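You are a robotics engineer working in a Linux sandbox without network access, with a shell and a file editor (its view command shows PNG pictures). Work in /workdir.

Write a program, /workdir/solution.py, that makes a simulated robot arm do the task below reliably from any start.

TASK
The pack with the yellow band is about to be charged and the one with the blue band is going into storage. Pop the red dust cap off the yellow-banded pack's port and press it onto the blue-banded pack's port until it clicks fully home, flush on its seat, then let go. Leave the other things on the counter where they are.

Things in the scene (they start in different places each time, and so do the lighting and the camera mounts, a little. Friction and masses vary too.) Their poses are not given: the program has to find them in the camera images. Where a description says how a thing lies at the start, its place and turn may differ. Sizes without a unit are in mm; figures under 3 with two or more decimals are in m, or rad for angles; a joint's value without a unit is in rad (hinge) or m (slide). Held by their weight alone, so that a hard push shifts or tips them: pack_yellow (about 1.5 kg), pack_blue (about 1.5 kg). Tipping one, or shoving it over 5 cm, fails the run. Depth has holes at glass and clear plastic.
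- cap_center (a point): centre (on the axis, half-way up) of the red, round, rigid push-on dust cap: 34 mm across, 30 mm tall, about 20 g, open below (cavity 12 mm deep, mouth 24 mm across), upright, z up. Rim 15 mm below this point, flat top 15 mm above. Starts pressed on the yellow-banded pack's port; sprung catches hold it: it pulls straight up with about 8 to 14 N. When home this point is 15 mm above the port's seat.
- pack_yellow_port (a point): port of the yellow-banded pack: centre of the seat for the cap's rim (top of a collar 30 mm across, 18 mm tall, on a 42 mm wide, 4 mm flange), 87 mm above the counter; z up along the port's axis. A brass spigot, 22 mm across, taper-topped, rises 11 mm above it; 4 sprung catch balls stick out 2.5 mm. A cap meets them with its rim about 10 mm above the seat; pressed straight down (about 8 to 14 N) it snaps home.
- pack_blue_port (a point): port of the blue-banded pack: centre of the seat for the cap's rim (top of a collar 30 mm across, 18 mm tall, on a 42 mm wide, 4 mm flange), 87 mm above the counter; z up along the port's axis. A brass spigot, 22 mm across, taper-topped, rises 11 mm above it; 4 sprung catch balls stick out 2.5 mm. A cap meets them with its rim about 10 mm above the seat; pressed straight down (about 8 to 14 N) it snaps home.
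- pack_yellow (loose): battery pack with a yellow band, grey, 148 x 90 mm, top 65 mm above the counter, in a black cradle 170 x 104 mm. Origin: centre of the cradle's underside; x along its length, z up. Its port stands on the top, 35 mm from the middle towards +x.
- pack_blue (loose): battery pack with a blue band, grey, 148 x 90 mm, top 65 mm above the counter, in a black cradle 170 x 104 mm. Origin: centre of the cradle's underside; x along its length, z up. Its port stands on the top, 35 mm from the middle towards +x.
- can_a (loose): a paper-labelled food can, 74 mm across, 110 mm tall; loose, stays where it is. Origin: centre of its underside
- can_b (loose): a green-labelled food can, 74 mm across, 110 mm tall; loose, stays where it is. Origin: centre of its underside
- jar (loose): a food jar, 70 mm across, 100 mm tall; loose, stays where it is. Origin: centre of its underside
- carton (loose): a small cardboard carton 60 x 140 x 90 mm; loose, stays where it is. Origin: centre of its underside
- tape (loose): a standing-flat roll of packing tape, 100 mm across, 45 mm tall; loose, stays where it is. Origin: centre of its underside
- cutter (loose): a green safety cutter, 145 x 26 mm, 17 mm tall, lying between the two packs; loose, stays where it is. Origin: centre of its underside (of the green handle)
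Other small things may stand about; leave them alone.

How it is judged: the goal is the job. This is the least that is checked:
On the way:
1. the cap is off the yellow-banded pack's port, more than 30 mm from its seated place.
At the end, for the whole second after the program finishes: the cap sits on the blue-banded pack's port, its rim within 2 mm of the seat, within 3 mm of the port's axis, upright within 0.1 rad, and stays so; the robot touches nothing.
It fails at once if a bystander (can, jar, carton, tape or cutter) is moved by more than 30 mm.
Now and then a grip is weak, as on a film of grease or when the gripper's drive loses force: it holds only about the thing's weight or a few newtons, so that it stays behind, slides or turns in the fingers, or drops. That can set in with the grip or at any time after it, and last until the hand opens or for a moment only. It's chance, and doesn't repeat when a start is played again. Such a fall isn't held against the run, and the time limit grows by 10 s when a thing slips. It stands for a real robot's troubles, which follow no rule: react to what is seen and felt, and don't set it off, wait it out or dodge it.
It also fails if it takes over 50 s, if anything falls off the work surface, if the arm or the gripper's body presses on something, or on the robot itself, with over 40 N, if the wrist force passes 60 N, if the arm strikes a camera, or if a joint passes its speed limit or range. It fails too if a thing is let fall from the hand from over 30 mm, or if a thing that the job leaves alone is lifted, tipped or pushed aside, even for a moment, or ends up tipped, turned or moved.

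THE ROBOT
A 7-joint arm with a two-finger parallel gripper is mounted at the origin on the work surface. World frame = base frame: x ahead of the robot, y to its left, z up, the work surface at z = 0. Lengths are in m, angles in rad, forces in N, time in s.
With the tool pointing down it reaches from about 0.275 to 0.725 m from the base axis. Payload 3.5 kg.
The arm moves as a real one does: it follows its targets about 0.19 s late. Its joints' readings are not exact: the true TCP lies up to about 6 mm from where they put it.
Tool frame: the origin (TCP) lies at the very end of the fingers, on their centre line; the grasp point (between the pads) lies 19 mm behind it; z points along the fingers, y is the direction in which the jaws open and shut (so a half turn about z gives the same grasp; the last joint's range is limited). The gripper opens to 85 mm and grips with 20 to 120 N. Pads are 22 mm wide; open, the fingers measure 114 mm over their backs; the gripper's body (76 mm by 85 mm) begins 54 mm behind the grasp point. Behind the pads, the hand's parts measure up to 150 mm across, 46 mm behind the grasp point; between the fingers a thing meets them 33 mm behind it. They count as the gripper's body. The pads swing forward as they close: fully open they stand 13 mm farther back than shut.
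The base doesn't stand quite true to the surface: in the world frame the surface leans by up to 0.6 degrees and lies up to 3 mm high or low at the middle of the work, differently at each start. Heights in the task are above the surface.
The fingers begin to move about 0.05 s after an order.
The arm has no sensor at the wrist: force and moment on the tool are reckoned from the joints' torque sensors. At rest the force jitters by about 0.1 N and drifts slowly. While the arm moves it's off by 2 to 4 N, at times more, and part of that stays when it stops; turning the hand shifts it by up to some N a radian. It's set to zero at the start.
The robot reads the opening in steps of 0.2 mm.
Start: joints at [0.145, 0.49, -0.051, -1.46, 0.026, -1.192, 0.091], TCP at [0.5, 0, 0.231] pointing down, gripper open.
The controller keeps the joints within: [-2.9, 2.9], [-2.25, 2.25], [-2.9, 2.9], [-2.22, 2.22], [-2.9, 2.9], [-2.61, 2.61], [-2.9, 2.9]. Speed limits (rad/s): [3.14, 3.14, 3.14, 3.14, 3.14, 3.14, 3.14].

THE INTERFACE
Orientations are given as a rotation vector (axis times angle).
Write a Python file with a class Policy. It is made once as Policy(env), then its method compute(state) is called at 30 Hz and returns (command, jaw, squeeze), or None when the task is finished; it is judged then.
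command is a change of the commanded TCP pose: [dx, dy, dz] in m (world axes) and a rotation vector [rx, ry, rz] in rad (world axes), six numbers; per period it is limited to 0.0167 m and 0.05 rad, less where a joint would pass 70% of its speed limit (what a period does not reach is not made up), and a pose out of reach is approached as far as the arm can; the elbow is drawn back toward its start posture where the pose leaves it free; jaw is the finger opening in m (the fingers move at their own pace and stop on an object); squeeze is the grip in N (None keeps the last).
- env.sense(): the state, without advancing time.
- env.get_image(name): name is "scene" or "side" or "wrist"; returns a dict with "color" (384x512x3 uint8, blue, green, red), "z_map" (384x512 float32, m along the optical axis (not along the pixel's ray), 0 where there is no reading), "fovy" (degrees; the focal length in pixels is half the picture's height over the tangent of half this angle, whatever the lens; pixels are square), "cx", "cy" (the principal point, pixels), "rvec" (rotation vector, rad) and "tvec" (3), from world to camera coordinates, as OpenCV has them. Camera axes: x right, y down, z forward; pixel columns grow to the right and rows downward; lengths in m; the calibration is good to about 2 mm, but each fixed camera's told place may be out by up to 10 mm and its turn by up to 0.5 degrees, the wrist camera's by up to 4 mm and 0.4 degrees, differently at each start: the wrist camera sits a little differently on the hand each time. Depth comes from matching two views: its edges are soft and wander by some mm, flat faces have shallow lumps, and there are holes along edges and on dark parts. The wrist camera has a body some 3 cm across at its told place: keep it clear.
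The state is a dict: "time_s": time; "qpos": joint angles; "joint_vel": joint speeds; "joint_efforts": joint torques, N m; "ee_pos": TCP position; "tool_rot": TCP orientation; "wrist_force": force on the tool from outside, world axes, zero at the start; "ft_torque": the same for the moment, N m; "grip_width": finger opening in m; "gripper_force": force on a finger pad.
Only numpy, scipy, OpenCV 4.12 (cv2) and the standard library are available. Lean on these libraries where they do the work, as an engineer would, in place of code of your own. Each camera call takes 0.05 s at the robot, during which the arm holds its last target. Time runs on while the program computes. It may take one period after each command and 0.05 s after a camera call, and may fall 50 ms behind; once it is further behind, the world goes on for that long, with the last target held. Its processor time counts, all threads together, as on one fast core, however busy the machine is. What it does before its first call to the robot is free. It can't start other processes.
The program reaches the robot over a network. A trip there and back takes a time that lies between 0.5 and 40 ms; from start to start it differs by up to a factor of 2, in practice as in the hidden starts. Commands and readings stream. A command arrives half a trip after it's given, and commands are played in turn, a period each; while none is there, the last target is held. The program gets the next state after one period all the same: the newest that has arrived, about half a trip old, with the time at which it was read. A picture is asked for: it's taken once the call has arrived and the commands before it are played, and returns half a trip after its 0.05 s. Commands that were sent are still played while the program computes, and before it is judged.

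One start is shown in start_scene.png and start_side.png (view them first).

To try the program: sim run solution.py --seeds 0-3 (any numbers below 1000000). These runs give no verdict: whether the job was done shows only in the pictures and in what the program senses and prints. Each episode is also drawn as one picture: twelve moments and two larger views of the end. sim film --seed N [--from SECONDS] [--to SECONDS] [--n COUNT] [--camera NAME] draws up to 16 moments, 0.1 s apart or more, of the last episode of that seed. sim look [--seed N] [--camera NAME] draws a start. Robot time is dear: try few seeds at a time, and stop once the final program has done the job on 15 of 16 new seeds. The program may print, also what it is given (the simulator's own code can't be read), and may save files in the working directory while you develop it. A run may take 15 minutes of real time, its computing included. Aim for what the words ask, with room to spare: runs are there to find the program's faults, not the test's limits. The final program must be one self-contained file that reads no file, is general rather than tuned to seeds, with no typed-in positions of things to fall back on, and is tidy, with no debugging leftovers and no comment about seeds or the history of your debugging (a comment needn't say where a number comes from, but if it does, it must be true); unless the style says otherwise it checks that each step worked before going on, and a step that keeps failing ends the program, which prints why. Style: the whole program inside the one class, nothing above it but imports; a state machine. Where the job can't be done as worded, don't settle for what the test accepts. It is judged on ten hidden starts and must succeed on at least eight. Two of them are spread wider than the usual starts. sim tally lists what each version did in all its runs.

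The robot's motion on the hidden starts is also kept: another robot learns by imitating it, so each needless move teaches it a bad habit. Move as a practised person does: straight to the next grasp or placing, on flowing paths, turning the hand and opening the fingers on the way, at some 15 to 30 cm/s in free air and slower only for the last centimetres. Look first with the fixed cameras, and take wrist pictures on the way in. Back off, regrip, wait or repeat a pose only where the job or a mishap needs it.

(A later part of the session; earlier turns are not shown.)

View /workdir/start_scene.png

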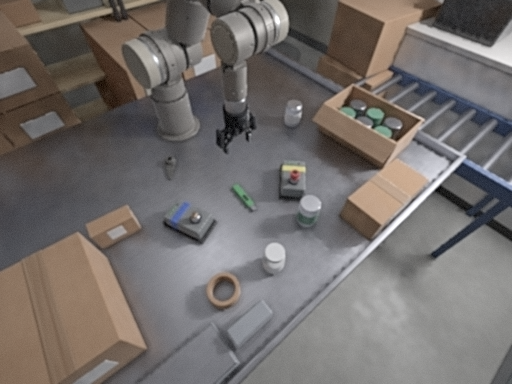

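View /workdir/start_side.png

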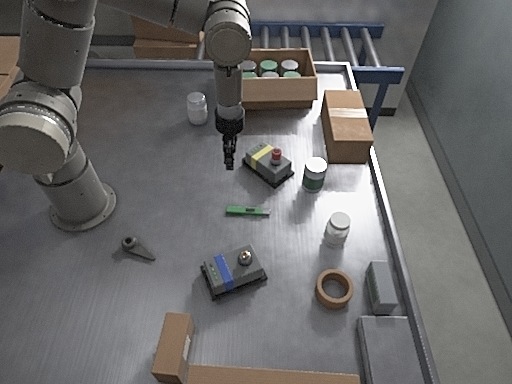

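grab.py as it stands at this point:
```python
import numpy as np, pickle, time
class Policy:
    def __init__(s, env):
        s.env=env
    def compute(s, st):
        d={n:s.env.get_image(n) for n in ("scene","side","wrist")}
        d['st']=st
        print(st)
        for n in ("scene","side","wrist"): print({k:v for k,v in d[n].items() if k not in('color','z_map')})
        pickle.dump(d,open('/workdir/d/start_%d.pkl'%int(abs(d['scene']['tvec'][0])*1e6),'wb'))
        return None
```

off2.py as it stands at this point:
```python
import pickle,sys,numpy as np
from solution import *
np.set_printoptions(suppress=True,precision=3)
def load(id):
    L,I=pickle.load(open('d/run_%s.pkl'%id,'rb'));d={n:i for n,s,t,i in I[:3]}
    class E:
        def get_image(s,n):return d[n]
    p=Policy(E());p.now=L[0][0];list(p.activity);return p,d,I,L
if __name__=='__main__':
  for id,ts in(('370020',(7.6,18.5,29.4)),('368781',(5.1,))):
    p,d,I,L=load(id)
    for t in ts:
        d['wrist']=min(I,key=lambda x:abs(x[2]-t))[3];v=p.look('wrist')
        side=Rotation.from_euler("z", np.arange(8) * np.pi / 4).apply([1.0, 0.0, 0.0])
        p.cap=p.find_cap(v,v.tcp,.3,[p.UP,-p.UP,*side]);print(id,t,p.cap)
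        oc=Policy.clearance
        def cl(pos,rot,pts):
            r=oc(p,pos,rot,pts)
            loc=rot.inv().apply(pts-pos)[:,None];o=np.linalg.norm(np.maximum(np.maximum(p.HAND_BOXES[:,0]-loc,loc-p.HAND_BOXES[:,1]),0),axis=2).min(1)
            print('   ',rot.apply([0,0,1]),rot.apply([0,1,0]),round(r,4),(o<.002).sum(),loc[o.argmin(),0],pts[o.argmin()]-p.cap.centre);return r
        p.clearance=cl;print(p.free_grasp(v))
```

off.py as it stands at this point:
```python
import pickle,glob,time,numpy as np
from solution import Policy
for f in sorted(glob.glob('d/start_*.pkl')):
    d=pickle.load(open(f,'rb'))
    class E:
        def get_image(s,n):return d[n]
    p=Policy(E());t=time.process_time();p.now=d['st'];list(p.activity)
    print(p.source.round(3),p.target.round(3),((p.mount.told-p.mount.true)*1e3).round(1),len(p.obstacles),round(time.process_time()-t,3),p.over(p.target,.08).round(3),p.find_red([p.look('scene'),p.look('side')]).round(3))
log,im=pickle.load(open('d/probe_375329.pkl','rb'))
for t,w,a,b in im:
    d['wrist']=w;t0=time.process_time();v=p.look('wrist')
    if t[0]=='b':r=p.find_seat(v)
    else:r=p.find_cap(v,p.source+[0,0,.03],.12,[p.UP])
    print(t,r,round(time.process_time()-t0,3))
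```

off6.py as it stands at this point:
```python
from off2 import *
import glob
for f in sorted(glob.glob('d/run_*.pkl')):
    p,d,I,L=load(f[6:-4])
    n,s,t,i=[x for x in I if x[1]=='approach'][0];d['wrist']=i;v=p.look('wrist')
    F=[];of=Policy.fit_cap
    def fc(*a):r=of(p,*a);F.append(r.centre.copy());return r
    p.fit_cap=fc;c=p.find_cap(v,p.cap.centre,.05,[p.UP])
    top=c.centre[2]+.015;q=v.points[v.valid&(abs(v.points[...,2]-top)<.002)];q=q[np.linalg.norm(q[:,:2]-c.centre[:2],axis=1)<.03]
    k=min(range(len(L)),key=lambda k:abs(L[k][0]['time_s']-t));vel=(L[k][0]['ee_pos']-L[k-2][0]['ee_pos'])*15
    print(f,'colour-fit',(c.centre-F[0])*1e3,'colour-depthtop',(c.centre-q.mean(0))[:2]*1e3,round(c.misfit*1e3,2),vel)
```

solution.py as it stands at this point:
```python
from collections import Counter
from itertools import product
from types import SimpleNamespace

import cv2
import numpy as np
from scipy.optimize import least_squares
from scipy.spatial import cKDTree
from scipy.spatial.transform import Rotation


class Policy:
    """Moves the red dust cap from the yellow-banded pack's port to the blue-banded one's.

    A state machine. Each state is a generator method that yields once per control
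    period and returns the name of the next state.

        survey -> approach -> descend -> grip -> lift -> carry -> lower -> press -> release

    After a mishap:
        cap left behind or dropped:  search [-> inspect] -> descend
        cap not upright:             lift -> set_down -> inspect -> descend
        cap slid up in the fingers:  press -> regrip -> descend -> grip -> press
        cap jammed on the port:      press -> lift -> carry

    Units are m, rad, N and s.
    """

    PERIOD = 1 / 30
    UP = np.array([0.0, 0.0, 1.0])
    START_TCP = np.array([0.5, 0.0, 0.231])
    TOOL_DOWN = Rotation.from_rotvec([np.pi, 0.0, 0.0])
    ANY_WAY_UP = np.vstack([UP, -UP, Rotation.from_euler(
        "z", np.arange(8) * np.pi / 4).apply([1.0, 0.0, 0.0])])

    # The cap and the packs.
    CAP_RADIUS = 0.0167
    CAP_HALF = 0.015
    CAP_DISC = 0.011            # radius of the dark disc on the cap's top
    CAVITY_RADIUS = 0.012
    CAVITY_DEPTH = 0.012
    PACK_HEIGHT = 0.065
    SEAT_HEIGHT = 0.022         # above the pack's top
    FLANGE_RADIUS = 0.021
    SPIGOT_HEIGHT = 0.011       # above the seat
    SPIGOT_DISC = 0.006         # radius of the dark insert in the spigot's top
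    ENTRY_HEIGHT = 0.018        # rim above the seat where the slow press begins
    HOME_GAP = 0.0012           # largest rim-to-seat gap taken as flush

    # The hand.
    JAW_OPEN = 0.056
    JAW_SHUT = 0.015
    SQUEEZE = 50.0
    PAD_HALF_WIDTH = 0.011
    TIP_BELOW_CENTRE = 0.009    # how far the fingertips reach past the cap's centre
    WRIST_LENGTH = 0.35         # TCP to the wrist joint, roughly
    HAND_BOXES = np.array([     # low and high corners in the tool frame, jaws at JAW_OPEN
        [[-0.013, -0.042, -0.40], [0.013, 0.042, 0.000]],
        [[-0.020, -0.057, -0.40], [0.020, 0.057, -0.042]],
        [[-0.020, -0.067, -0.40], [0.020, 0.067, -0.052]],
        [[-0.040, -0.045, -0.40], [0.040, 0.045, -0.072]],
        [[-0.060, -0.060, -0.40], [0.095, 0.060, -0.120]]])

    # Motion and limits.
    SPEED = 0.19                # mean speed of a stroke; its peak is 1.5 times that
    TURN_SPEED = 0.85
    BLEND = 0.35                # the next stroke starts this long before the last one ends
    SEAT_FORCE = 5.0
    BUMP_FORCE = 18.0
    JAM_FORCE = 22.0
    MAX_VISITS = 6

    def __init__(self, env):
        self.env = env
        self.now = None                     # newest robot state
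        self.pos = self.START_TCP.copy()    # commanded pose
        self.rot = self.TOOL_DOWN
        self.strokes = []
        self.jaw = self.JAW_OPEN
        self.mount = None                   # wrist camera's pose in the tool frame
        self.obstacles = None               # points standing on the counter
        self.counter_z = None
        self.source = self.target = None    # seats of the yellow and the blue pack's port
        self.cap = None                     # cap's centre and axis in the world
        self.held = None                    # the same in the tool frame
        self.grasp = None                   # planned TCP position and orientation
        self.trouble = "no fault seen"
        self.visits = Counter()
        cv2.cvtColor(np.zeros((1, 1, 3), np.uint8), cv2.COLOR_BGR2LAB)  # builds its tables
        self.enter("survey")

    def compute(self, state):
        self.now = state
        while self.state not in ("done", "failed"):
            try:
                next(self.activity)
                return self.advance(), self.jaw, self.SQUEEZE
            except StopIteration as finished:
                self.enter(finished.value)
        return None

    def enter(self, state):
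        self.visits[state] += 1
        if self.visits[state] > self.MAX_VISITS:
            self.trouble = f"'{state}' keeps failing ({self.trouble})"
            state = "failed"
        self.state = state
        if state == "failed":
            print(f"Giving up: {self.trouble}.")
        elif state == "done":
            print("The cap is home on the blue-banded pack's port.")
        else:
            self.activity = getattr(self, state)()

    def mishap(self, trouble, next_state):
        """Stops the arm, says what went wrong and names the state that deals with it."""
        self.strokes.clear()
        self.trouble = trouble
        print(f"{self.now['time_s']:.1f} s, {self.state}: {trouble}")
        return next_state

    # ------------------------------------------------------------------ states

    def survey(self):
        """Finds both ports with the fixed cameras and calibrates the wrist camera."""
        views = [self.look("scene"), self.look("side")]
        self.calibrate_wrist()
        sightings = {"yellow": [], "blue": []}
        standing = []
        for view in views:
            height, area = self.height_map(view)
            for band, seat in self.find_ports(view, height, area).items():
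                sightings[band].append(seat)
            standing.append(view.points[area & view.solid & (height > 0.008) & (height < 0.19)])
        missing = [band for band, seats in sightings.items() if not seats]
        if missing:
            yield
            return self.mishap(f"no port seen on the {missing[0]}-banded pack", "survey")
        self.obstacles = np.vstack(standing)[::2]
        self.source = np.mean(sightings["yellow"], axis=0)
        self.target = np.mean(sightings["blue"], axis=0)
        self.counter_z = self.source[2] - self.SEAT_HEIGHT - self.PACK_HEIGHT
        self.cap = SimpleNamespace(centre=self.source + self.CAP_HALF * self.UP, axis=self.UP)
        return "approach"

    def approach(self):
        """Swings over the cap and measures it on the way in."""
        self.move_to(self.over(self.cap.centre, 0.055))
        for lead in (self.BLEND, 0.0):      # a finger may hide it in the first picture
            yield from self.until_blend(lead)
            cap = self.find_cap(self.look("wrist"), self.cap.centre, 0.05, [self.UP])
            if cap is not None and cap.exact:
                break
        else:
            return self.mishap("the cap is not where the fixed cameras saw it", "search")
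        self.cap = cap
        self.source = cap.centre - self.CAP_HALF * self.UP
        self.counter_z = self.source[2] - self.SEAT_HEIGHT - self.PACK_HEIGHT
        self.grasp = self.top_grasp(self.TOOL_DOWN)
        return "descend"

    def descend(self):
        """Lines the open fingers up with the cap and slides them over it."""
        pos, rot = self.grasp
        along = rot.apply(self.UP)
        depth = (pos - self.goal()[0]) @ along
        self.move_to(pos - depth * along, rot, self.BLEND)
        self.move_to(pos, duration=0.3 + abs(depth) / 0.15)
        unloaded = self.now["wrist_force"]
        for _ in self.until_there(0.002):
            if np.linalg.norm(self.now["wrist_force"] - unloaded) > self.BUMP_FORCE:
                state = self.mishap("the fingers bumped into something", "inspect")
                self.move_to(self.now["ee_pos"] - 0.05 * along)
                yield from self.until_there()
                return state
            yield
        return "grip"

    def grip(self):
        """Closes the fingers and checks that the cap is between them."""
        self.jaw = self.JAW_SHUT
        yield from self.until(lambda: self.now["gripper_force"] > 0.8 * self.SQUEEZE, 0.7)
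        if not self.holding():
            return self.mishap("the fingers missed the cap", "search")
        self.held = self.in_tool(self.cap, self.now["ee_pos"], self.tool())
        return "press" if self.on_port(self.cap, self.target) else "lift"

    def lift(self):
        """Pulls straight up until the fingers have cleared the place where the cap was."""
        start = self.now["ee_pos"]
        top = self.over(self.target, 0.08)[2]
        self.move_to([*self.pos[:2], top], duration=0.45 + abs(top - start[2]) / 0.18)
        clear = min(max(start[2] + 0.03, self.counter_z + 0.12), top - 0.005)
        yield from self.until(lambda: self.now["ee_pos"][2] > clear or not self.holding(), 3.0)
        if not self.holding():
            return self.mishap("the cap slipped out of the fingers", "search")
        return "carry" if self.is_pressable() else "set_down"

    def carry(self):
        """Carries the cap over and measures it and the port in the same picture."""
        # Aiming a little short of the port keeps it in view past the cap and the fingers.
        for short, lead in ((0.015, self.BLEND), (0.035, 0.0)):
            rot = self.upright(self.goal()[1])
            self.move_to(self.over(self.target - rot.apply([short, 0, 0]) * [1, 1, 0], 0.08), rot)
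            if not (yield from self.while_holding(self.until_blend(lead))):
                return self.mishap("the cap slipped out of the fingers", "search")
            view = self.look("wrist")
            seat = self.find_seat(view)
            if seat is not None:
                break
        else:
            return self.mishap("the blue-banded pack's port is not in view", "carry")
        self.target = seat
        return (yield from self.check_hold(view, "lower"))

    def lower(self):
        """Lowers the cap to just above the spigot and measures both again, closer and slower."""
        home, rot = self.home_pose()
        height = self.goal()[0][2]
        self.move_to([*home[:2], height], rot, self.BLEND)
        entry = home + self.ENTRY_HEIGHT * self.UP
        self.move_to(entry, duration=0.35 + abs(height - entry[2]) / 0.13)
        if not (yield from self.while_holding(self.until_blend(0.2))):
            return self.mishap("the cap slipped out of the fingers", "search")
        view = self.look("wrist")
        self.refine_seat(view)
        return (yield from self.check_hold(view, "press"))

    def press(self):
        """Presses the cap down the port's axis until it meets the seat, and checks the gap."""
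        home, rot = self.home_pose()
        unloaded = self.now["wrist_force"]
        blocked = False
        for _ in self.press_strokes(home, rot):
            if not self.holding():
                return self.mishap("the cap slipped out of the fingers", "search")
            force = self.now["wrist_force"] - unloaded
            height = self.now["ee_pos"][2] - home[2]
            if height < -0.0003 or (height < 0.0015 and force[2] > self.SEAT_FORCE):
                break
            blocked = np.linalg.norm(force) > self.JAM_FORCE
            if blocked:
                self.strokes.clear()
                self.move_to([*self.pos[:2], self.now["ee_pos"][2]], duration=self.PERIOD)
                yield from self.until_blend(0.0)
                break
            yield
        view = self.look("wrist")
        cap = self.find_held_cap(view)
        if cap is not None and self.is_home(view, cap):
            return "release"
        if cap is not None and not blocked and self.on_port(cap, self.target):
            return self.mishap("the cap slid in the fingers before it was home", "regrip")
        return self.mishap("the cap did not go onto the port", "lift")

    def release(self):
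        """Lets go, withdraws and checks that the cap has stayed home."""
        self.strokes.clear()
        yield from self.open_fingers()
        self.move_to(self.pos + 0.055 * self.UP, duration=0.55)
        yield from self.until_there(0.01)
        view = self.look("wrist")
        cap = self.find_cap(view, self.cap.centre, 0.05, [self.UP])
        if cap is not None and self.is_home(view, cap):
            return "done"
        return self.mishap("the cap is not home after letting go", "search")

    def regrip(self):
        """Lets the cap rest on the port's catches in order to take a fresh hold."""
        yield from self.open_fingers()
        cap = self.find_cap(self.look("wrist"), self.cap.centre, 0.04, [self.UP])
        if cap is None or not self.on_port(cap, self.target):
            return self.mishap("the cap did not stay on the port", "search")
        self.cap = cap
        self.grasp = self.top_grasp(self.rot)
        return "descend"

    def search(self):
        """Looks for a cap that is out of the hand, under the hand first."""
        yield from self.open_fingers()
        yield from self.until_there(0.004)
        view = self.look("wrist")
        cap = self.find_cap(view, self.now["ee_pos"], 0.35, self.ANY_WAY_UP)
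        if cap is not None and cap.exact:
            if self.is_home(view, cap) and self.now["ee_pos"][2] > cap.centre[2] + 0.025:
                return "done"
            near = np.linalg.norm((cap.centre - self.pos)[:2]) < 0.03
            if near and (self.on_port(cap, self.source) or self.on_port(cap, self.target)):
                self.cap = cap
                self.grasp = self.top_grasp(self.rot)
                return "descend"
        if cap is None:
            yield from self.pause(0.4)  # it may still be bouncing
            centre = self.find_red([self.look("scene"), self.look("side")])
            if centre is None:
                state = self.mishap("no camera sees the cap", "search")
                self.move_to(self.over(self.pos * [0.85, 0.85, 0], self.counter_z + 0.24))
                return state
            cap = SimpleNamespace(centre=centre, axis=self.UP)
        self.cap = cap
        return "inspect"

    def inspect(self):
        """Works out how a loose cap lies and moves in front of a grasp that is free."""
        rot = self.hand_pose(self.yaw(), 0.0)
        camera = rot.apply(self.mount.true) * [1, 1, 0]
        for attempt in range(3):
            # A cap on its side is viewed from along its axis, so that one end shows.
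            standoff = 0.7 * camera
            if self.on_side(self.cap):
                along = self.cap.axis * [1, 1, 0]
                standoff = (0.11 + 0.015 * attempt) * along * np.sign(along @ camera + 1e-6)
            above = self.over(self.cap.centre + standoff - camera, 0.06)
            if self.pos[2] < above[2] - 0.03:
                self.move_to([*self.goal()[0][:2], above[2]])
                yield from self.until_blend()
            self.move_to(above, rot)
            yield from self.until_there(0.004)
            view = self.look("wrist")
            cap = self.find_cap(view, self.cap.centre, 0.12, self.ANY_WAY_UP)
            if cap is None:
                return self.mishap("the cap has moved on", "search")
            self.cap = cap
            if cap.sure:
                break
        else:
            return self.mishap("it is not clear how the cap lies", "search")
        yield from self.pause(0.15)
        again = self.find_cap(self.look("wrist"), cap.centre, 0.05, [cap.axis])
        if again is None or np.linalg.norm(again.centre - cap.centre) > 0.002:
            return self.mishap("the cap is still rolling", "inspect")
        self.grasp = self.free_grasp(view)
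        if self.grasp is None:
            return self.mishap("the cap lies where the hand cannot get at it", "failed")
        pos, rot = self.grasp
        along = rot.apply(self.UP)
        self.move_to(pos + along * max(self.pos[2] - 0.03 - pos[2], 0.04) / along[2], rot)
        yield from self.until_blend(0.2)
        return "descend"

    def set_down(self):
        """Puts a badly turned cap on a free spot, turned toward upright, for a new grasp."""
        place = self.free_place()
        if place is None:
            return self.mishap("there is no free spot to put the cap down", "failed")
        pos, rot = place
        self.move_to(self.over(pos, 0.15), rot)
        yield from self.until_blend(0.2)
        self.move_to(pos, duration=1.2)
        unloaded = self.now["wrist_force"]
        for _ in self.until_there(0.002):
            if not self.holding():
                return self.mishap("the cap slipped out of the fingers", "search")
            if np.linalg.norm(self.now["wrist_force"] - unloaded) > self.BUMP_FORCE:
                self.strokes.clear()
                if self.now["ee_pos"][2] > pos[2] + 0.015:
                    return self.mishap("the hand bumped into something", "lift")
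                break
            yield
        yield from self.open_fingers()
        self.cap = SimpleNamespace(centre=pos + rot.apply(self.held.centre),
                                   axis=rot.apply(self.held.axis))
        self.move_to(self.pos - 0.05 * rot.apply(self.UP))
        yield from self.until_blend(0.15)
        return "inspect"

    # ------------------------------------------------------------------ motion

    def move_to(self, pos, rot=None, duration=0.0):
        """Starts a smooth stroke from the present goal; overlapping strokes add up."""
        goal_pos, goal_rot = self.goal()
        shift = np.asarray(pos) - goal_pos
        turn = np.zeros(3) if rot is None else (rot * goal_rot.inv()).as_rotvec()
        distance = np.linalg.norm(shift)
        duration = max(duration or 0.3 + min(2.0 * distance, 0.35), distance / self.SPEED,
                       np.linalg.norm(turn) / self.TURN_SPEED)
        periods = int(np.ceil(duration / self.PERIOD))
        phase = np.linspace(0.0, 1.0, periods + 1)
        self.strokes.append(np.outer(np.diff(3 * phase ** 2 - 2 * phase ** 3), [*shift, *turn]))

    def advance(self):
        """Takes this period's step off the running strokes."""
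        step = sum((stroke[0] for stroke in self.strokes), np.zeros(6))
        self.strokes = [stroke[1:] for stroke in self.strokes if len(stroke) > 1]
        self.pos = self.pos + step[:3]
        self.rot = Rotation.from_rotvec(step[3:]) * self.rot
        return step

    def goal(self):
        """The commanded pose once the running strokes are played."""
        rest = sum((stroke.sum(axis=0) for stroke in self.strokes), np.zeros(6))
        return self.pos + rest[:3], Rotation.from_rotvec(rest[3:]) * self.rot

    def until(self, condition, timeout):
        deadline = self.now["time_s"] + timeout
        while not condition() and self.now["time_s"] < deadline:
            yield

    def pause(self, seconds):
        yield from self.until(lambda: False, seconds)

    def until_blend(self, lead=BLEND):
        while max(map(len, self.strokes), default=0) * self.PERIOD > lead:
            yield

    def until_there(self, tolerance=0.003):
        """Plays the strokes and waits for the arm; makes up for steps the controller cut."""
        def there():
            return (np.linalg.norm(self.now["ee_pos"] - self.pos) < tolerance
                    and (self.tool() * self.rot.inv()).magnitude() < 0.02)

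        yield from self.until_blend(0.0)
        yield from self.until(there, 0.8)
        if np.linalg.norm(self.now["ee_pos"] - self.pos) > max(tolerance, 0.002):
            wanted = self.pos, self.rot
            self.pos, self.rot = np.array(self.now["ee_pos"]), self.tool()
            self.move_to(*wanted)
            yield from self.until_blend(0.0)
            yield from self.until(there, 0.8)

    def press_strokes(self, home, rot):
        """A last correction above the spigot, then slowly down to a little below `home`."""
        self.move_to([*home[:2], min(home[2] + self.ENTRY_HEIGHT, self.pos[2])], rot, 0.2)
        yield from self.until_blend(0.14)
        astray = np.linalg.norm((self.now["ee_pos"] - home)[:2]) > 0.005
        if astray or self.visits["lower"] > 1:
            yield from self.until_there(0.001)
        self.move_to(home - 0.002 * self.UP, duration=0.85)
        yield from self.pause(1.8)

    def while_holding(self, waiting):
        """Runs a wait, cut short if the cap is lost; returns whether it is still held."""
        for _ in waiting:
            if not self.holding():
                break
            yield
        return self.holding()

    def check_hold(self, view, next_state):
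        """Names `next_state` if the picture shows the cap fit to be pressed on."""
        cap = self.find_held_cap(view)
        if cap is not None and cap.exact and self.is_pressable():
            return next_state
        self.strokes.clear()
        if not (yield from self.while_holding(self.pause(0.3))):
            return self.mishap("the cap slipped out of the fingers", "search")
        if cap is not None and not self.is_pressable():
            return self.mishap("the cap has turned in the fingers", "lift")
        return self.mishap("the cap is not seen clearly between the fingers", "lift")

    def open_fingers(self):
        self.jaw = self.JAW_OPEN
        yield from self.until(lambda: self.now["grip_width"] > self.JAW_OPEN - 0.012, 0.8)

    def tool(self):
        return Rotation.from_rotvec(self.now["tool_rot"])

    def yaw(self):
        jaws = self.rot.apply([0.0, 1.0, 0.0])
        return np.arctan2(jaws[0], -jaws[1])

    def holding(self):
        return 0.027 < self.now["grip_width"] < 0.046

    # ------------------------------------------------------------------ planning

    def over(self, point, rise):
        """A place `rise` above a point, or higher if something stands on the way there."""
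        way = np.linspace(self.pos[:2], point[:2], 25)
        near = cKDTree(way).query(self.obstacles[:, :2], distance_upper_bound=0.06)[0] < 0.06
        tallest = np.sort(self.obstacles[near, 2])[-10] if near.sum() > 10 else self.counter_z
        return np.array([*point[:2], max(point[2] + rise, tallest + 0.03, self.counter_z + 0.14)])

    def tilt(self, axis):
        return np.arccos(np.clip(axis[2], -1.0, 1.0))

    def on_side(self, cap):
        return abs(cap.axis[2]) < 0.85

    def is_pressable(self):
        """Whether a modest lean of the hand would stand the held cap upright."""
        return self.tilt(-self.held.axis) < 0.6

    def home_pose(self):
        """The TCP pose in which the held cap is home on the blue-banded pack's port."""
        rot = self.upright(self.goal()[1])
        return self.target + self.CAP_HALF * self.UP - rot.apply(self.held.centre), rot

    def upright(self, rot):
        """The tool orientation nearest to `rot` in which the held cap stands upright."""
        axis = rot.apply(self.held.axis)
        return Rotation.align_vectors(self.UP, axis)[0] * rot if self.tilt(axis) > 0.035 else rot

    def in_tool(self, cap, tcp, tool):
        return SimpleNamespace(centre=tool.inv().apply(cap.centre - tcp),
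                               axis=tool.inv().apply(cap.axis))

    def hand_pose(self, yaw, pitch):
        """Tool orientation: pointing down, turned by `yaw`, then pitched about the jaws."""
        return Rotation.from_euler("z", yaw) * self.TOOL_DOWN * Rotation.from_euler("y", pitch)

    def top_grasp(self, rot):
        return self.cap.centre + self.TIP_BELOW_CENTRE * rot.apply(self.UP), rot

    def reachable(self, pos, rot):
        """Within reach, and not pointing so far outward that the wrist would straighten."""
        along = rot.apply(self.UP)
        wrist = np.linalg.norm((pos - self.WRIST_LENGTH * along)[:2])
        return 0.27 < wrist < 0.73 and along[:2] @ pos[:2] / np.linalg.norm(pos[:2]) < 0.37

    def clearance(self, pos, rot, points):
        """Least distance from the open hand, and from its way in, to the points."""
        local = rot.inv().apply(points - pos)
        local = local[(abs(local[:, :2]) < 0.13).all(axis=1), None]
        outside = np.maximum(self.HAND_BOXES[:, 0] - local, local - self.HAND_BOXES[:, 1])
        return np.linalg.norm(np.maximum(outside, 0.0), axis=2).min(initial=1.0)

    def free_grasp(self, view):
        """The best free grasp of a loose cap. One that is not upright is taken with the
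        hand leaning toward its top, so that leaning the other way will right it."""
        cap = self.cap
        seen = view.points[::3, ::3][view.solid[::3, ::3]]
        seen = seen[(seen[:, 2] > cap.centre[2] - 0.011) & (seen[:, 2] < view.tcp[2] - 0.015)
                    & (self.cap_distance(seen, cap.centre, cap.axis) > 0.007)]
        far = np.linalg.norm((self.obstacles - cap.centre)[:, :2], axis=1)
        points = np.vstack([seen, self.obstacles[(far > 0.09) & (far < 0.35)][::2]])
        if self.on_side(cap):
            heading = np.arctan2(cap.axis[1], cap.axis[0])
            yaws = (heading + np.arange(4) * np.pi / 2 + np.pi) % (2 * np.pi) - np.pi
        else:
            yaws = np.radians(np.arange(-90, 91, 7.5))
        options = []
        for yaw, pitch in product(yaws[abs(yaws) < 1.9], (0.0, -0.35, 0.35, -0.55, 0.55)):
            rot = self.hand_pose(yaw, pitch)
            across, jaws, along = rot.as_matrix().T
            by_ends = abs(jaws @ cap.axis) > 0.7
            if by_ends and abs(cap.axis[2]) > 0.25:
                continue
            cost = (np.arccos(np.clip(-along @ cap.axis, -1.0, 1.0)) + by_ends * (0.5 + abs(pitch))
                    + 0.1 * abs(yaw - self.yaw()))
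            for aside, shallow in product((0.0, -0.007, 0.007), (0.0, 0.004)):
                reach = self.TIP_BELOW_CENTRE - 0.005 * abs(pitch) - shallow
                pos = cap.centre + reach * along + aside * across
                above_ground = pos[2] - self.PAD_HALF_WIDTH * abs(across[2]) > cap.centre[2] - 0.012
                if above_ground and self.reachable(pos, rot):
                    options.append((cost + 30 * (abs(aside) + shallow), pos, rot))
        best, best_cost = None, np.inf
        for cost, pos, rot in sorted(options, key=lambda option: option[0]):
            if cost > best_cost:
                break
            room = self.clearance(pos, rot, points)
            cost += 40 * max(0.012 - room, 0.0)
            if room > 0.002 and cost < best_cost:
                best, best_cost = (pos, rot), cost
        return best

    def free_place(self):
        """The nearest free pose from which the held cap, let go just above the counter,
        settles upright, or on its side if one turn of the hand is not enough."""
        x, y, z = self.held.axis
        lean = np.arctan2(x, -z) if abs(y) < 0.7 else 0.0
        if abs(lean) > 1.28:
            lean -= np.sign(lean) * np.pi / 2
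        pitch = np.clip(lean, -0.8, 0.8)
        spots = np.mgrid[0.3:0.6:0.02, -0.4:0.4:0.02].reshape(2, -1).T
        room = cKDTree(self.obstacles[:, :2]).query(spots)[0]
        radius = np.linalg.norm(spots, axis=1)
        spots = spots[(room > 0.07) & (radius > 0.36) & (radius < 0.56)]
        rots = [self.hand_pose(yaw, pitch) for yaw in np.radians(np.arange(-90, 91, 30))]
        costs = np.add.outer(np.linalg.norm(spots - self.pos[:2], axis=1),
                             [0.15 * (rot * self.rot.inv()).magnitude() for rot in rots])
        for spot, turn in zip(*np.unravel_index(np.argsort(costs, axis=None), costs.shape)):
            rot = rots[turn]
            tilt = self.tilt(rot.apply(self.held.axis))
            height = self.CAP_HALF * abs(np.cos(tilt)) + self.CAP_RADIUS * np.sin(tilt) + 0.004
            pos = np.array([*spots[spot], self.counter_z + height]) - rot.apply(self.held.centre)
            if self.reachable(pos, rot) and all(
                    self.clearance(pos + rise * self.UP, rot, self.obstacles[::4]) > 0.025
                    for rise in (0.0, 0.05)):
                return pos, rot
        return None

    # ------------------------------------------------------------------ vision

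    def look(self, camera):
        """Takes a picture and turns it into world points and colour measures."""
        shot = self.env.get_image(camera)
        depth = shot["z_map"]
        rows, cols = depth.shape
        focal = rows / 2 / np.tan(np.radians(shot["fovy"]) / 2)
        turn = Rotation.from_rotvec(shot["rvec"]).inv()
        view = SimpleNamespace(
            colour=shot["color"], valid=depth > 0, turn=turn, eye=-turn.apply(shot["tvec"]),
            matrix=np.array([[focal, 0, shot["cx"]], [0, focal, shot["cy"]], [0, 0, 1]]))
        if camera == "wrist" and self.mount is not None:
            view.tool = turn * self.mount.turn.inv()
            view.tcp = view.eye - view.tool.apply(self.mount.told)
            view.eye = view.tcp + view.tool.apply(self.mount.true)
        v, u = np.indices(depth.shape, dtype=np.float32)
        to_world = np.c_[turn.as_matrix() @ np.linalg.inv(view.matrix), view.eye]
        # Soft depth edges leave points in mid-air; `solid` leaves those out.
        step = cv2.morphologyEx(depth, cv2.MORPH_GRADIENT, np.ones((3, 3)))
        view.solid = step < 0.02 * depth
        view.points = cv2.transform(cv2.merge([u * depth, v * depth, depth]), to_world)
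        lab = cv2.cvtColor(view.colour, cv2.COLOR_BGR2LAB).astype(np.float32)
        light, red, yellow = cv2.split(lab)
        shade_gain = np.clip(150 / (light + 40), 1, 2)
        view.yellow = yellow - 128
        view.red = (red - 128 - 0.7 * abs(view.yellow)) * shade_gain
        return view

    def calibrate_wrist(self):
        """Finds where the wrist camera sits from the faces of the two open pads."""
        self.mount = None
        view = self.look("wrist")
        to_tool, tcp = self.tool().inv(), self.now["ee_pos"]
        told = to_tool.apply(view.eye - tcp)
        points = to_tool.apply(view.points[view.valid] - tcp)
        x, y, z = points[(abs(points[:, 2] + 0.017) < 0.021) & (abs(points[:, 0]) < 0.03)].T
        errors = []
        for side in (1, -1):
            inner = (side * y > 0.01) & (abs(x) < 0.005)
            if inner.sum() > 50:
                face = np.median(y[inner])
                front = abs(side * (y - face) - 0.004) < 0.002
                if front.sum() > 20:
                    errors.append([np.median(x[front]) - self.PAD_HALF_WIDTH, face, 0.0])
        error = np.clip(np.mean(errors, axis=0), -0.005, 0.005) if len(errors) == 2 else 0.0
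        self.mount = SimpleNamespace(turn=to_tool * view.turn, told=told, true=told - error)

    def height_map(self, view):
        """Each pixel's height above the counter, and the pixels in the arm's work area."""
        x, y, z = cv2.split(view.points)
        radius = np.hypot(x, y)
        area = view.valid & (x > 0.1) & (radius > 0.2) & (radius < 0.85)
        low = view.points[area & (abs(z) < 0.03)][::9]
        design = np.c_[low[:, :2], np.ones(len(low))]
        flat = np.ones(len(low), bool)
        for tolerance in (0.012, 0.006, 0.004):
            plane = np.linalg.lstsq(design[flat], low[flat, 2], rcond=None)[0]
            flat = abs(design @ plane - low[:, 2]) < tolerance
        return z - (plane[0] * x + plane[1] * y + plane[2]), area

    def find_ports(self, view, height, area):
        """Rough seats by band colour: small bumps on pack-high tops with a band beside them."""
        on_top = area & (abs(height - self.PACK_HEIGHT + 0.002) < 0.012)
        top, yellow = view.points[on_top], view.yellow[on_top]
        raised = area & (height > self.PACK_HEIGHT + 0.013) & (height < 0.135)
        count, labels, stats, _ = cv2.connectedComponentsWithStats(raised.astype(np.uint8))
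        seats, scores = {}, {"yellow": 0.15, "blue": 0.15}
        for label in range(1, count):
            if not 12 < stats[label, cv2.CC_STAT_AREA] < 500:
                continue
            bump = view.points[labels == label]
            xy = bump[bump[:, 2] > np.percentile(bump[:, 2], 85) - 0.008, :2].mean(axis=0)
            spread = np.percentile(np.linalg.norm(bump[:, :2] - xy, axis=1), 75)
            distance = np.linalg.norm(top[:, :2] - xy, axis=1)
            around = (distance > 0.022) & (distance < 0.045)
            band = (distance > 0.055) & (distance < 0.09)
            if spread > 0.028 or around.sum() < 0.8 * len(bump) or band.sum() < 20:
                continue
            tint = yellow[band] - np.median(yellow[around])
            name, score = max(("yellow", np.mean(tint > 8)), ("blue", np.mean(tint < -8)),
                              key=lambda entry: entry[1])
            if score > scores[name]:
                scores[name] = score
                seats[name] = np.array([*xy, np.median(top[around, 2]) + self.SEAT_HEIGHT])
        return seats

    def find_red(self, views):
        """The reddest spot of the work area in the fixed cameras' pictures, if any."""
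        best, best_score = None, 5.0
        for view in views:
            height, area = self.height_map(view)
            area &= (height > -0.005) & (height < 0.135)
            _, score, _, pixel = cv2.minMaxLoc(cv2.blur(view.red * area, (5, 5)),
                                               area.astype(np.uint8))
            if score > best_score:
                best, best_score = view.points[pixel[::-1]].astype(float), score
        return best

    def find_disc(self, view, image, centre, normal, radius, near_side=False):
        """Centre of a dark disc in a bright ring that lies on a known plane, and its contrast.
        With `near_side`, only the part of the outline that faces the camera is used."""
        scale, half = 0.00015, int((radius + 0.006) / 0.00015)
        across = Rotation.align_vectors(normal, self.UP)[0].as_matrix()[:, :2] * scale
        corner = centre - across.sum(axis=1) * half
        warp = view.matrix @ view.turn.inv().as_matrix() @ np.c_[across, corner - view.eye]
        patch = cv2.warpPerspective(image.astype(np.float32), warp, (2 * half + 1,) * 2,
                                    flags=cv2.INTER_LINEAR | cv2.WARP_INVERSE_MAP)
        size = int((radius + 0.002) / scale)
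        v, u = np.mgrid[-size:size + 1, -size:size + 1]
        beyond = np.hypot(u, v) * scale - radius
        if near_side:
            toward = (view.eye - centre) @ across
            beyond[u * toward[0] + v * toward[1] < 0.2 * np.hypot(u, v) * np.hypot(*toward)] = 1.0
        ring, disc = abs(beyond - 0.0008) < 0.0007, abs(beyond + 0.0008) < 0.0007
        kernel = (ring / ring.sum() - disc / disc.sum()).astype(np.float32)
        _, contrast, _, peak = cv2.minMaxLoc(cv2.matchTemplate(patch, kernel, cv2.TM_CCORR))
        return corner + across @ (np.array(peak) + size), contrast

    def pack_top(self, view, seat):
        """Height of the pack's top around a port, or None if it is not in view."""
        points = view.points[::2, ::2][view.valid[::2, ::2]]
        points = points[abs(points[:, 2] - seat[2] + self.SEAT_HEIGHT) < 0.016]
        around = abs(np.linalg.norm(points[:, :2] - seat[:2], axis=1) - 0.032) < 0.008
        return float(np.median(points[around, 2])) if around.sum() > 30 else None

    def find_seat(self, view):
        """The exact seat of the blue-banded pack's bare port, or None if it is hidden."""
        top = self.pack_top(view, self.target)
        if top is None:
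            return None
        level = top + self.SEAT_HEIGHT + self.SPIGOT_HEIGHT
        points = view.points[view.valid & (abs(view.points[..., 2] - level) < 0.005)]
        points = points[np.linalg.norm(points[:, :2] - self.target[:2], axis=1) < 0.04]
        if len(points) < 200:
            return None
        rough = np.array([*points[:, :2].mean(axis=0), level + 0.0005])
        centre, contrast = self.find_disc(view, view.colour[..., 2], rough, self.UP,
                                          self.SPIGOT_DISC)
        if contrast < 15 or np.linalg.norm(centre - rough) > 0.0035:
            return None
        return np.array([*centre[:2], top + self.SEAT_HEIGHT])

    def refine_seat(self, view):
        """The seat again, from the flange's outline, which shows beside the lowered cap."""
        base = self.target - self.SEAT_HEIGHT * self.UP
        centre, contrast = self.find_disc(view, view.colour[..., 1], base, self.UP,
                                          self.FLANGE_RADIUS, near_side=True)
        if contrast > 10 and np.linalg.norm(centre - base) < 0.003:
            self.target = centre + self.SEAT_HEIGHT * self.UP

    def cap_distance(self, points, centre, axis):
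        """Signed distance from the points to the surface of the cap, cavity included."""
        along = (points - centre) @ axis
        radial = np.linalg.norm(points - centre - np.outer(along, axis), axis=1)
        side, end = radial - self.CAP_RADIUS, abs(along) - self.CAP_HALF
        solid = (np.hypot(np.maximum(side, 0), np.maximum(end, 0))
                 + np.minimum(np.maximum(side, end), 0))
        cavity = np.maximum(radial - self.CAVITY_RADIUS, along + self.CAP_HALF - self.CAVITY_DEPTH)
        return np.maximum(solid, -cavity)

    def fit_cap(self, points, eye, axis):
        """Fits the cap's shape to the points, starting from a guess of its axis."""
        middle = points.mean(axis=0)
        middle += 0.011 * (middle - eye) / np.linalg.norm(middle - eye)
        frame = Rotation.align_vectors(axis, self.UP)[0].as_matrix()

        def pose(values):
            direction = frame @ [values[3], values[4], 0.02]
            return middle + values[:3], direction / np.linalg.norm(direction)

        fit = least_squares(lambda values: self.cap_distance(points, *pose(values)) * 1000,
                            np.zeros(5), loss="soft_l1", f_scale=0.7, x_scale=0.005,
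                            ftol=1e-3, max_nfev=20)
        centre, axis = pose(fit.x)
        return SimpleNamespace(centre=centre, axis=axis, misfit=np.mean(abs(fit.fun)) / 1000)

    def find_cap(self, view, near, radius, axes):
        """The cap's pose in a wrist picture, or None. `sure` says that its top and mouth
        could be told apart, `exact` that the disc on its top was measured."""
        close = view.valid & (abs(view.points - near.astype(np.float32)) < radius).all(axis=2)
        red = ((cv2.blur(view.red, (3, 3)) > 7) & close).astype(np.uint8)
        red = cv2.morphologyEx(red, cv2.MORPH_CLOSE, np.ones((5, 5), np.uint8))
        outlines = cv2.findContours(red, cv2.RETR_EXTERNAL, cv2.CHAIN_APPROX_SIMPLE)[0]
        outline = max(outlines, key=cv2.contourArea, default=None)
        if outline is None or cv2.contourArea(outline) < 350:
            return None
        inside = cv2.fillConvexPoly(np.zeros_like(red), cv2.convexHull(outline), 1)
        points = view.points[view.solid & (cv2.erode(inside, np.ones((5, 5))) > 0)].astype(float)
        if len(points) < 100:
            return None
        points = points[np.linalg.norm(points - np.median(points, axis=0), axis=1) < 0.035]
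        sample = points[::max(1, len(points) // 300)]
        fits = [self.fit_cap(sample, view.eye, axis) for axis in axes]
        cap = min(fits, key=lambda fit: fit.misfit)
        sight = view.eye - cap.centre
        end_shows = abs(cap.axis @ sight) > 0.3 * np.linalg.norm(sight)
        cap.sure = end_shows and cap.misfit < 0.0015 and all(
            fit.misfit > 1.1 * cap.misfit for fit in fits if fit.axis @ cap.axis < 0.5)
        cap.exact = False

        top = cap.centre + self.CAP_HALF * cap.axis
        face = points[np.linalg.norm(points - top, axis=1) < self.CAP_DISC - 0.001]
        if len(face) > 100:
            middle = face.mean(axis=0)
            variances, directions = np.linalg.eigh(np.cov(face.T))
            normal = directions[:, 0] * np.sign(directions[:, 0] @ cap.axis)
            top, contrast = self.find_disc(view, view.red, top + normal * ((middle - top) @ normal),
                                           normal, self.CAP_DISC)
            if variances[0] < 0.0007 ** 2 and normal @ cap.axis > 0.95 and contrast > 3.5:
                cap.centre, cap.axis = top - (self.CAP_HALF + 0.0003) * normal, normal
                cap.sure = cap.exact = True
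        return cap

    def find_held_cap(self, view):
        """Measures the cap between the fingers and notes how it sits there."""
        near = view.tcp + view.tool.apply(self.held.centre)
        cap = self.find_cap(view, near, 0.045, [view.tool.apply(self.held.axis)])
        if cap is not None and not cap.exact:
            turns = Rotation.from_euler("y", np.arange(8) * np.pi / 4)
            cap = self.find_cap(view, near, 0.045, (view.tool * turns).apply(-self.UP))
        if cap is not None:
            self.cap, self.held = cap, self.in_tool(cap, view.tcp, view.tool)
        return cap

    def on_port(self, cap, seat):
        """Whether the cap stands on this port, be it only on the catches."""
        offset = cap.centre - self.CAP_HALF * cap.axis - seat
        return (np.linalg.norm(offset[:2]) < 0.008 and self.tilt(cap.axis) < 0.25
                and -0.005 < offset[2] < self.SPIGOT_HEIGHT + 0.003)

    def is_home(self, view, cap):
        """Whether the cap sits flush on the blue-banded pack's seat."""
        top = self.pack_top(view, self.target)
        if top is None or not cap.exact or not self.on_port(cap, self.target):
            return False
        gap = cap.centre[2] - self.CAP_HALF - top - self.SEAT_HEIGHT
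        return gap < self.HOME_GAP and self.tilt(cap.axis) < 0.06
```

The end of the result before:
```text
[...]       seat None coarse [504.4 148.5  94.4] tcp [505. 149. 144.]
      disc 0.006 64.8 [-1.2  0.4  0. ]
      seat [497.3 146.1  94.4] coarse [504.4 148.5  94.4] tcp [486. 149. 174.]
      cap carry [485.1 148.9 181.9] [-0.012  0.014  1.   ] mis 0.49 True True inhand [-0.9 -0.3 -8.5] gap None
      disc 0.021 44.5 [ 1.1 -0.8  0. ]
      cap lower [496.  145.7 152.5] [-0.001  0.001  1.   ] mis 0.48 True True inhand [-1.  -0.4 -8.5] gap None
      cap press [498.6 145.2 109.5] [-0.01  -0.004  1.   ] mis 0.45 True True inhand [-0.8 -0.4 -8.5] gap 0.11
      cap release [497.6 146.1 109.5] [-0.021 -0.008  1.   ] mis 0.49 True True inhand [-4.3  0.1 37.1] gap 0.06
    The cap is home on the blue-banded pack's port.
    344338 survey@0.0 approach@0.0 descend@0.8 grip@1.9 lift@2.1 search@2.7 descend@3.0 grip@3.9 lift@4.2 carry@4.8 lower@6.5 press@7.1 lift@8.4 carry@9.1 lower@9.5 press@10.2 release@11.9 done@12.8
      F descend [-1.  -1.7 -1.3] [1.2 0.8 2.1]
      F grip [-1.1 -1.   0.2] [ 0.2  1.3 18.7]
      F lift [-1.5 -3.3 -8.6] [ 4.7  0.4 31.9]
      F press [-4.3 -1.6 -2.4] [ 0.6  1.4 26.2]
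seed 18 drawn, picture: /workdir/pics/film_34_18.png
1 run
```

```bash
cd /workdir; sed -i '/print(/d' grab.py; sim run grab.py --seeds 100-123 | tail -1; python3 - <<'E'
s=open('solution.py').read()
def rep(a,b):
    global s
    assert s.count(a)==1,a
    s=s.replace(a,b)
rep("int((radius + 0.006) / 0.00015)","int((radius + 0.007) / 0.00015)")
rep("contrast < 15 or np.linalg.norm(centre - rough) > 0.0035","contrast < 17 or np.linalg.norm(centre - rough) > 0.0047")
rep("np.linalg.norm(centre - base) < 0.003","np.linalg.norm(centre - base) < 0.0045")
rep("self.tilt(axis) > 0.035","self.tilt(axis) > 0.04")
rep("MAX_VISITS = 6","MAX_VISITS = 8")
rep('''        [[-0.013, -0.042, -0.40], [0.013, 0.042, 0.000]],
''','''        [[-0.013, -0.042, -0.40], [0.013, -0.015, 0.000]],
        [[-0.013, 0.015, -0.40], [0.013, 0.042, 0.000]],
''')
open('solution.py','w').write(s)
E
cat > off8.py <<'E'
from off2 import *
import glob,cv2
D=[]
for f in sorted(glob.glob('d/start_*.pkl')):D.append((f,pickle.load(open(f,'rb'))))
for f in sorted(glob.glob('d/run_*.pkl')):
    if f.replace('run','start') in dict(D):continue
    L,I=pickle.load(open(f,'rb'));d={n:i for n,s,t,i in I[:3]};d['st']=L[0][0];D.append((f,d))
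miss=0
for f,d in D:
    class E:
        def get_image(s,n):return d[n]
    p=Policy(E());p.now=d['st'];r=[]
    for n in('scene','side'):
        v=p.look(n);r.append(p.find_ports(v,*p.height_map(v)))
    o=[]
    for b in('yellow','blue'):
        g=[np.ravel(x[b])[:3] for x in r if b in x]
        o.append((b,g[0][:2],round(np.linalg.norm((g[0]-g[1])[:2])*1e3)) if len(g)==2 else (b,'ONLY',[n for n,x in zip(('scene','side'),r) if b in x],g));miss+=2-len(g)
    p.calibrate_wrist()
    print(f,*o,((p.mount.told-p.mount.true)*1e3).round(1))
print(miss)
E
python3 off8.py
```

```text
24 run
d/start_299530.pkl ('yellow', array([0.501, 0.227], dtype=float32), 13) ('blue', array([ 0.583, -0.213], dtype=float32), 8) [2.9 1.2 0. ]
d/start_303560.pkl ('yellow', array([ 0.576, -0.297], dtype=float32), 17) ('blue', array([0.549, 0.269], dtype=float32), 24) [ 0.1 -0.4  0. ]
d/start_313040.pkl ('yellow', array([ 0.555, -0.213], dtype=float32), 14) ('blue', array([0.52 , 0.096], dtype=float32), 12) [-2.   1.3  0. ]
d/start_318284.pkl ('yellow', array([0.626, 0.109], dtype=float32), 15) ('blue', array([ 0.638, -0.307], dtype=float32), 16) [-3.4  0.6  0. ]
d/start_321243.pkl ('yellow', array([0.54 , 0.116], dtype=float32), 14) ('blue', array([ 0.552, -0.298], dtype=float32), 17) [-1.5  1.7  0. ]
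d/start_324698.pkl ('yellow', array([0.562, 0.178], dtype=float32), 16) ('blue', array([ 0.502, -0.265], dtype=float32), 16) [-4.1  1.9  0. ]
d/start_324975.pkl ('yellow', 'ONLY', ['scene'], [array([0.468, 0.216, 0.085], dtype=float32)]) ('blue', array([ 0.675, -0.189], dtype=float32), 6) [ 2.8 -1.1  0. ]
d/start_326842.pkl ('yellow', array([0.62 , 0.052], dtype=float32), 13) ('blue', array([ 0.606, -0.271], dtype=float32), 14) [-1.7  1.8  0. ]
d/start_329191.pkl ('yellow', array([0.649, 0.072], dtype=float32), 1) ('blue', array([ 0.593, -0.198], dtype=float32), 4) [2.1 3.4 0. ]
d/start_334302.pkl ('yellow', array([0.604, 0.332], dtype=float32), 8) ('blue', array([ 0.519, -0.301], dtype=float32), 6) [0.4 4.5 0. ]
d/start_336710.pkl ('yellow', array([0.647, 0.264], dtype=float32), 10) ('blue', array([ 0.59 , -0.189], dtype=float32), 9) [0.1 3.2 0. ]
d/start_337995.pkl ('yellow', array([ 0.612, -0.252], dtype=float32), 10) ('blue', array([0.669, 0.189], dtype=float32), 4) [0.4 4.5 0. ]
d/start_340955.pkl ('yellow', array([ 0.509, -0.281], dtype=float32), 2) ('blue', array([0.679, 0.24 ], dtype=float32), 2) [1.1 0.9 0. ]
d/start_341254.pkl ('yellow', array([0.554, 0.097], dtype=float32), 15) ('blue', array([ 0.516, -0.228], dtype=float32), 9) [0.8 1.  0. ]
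d/start_345689.pkl ('yellow', array([ 0.515, -0.298], dtype=float32), 16) ('blue', array([0.598, 0.173], dtype=float32), 19) [-2.1  2.8  0. ]
d/start_346225.pkl ('yellow', array([0.593, 0.111], dtype=float32), 10) ('blue', array([ 0.512, -0.266], dtype=float32), 10) [-3.5  1.6  0. ]
d/start_346787.pkl ('yellow', array([ 0.61 , -0.198], dtype=float32), 4) ('blue', array([0.623, 0.046], dtype=float32), 5) [0.1 1.2 0. ]
d/start_347529.pkl ('yellow', array([0.594, 0.128], dtype=float32), 6) ('blue', array([ 0.514, -0.1  ], dtype=float32), 5) [0.4 1.2 0. ]
d/start_352087.pkl ('yellow', array([0.601, 0.096], dtype=float32), 4) ('blue', array([ 0.502, -0.051], dtype=float32), 1) [-2.5  2.4  0. ]
d/start_353238.pkl ('yellow', array([0.65, 0.16], dtype=float32), 12) ('blue', array([ 0.678, -0.103], dtype=float32), 9) [ 0.  -0.9  0. ]
d/start_354891.pkl ('yellow', array([0.617, 0.274], dtype=float32), 19) ('blue', array([ 0.598, -0.251], dtype=float32), 14) [-2.9  0.6  0. ]
d/start_357018.pkl ('yellow', array([0.562, 0.29 ], dtype=float32), 10) ('blue', array([ 0.53 , -0.189], dtype=float32), 12) [-2.3 -0.   0. ]
d/start_361539.pkl ('yellow', array([ 0.471, -0.251], dtype=float32), 5) ('blue', array([0.601, 0.196], dtype=float32), 3) [2.3 2.1 0. ]
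d/start_363001.pkl ('yellow', array([ 0.475, -0.12 ], dtype=float32), 13) ('blue', array([0.504, 0.155], dtype=float32), 17) [-1.7  1.   0. ]
d/start_363759.pkl ('yellow', array([ 0.667, -0.164], dtype=float32), 2) ('blue', array([0.59 , 0.109], dtype=float32), 1) [-0.4  1.6  0. ]
d/start_364549.pkl ('yellow', array([0.59 , 0.165], dtype=float32), 11) ('blue', array([ 0.515, -0.176], dtype=float32), 12) [-0.6  2.1  0. ]
d/start_369525.pkl ('yellow', array([ 0.474, -0.104], dtype=float32), 10) ('blue', array([0.593, 0.121], dtype=float32), 10) [-1.1  0.5  0. ]
d/start_371132.pkl ('yellow', array([ 0.649, -0.228], dtype=float32), 14) ('blue', array([0.622, 0.303], dtype=float32), 15) [-2.6  1.1  0. ]
d/start_374863.pkl ('yellow', array([0.505, 0.208], dtype=float32), 10) ('blue', array([ 0.554, -0.156], dtype=float32), 12) [1.3 0.5 0. ]
d/start_375329.pkl ('yellow', array([ 0.576, -0.229], dtype=float32), 7) ('blue', array([0.584, 0.232], dtype=float32), 9) [-2.  -1.6  0. ]
d/run_322386.pkl ('yellow', array([0.688, 0.143], dtype=float32), 16) ('blue', array([ 0.624, -0.146], dtype=float32), 17) [-1.1 -0.4  0. ]
d/run_324562.pkl ('yellow', array([0.624, 0.199], dtype=float32), 6) ('blue', array([ 0.418, -0.241], dtype=float32), 7) [-3.5  2.   0. ]
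d/run_336011.pkl ('yellow', array([ 0.631, -0.117], dtype=float32), 14) ('blue', array([0.576, 0.266], dtype=float32), 16) [1.  0.9 0. ]
d/run_339242.pkl ('yellow', array([ 0.442, -0.112], dtype=float32), 6) ('blue', array([0.668, 0.216], dtype=float32), 11) [-0.5  3.   0. ]
d/run_344338.pkl ('yellow', array([ 0.602, -0.134], dtype=float32), 7) ('blue', array([0.506, 0.15 ], dtype=float32), 17) [-2.6  1.7  0. ]
d/run_353959.pkl ('yellow', array([0.496, 0.085], dtype=float32), 17) ('blue', array([ 0.516, -0.164], dtype=float32), 12) [1.9 0.4 0. ]
d/run_368781.pkl ('yellow', array([ 0.581, -0.101], dtype=float32), 4) ('blue', array([0.593, 0.246], dtype=float32), 6) [-0.5 -0.1  0. ]
d/run_370020.pkl ('yellow', array([0.658, 0.248], dtype=float32), 6) ('blue', array([ 0.567, -0.11 ], dtype=float32), 4) [-0.5  2.3  0. ]
d/run_372839.pkl ('yellow', array([ 0.504, -0.076], dtype=float32), 12) ('blue', array([0.55 , 0.222], dtype=float32), 11) [-2.2  2.   0. ]
d/run_378067.pkl ('yellow', array([ 0.658, -0.216], dtype=float32), 4) ('blue', array([0.668, 0.139], dtype=float32), 4) [-0.6  2.7  0. ]
d/run_379411.pkl ('yellow', array([ 0.621, -0.212], dtype=float32), 18) ('blue', array([0.692, 0.169], dtype=float32), 15) [-2.4  0.3  0. ]
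d/run_383317.pkl ('yellow', array([0.494, 0.23 ], dtype=float32), 24) ('blue', array([ 0.469, -0.165], dtype=float32), 3) [ 0.5 -2.4  0. ]
d/run_394387.pkl ('yellow', 'ONLY', ['scene'], [array([0.541, 0.132, 0.092], dtype=float32)]) ('blue', array([ 0.598, -0.235], dtype=float32), 7) [-2.8 -1.4  0. ]
2
```

```bash
cd /workdir; python3 - <<'E'
s=open('solution.py').read()
def rep(a,b):
    global s
    assert s.count(a)==1,a
    s=s.replace(a,b)
rep('''        self.source = cap.centre - self.CAP_HALF * self.UP
''','''        self.source = cap.centre - self.CAP_HALF * self.UP
        self.target[2] = self.source[2]
''')
rep("self.SEAT_HEIGHT) < 0.016]","self.SEAT_HEIGHT) < 0.02]")
open('solution.py','w').write(s)
E
ls -tr d/start_* | tail -24 | awk '{print NR+99,$0}' | grep -E '340955|371132|318284|334302'
```

```text
106 d/start_334302.pkl
108 d/start_318284.pkl
109 d/start_371132.pkl
115 d/start_340955.pkl
```

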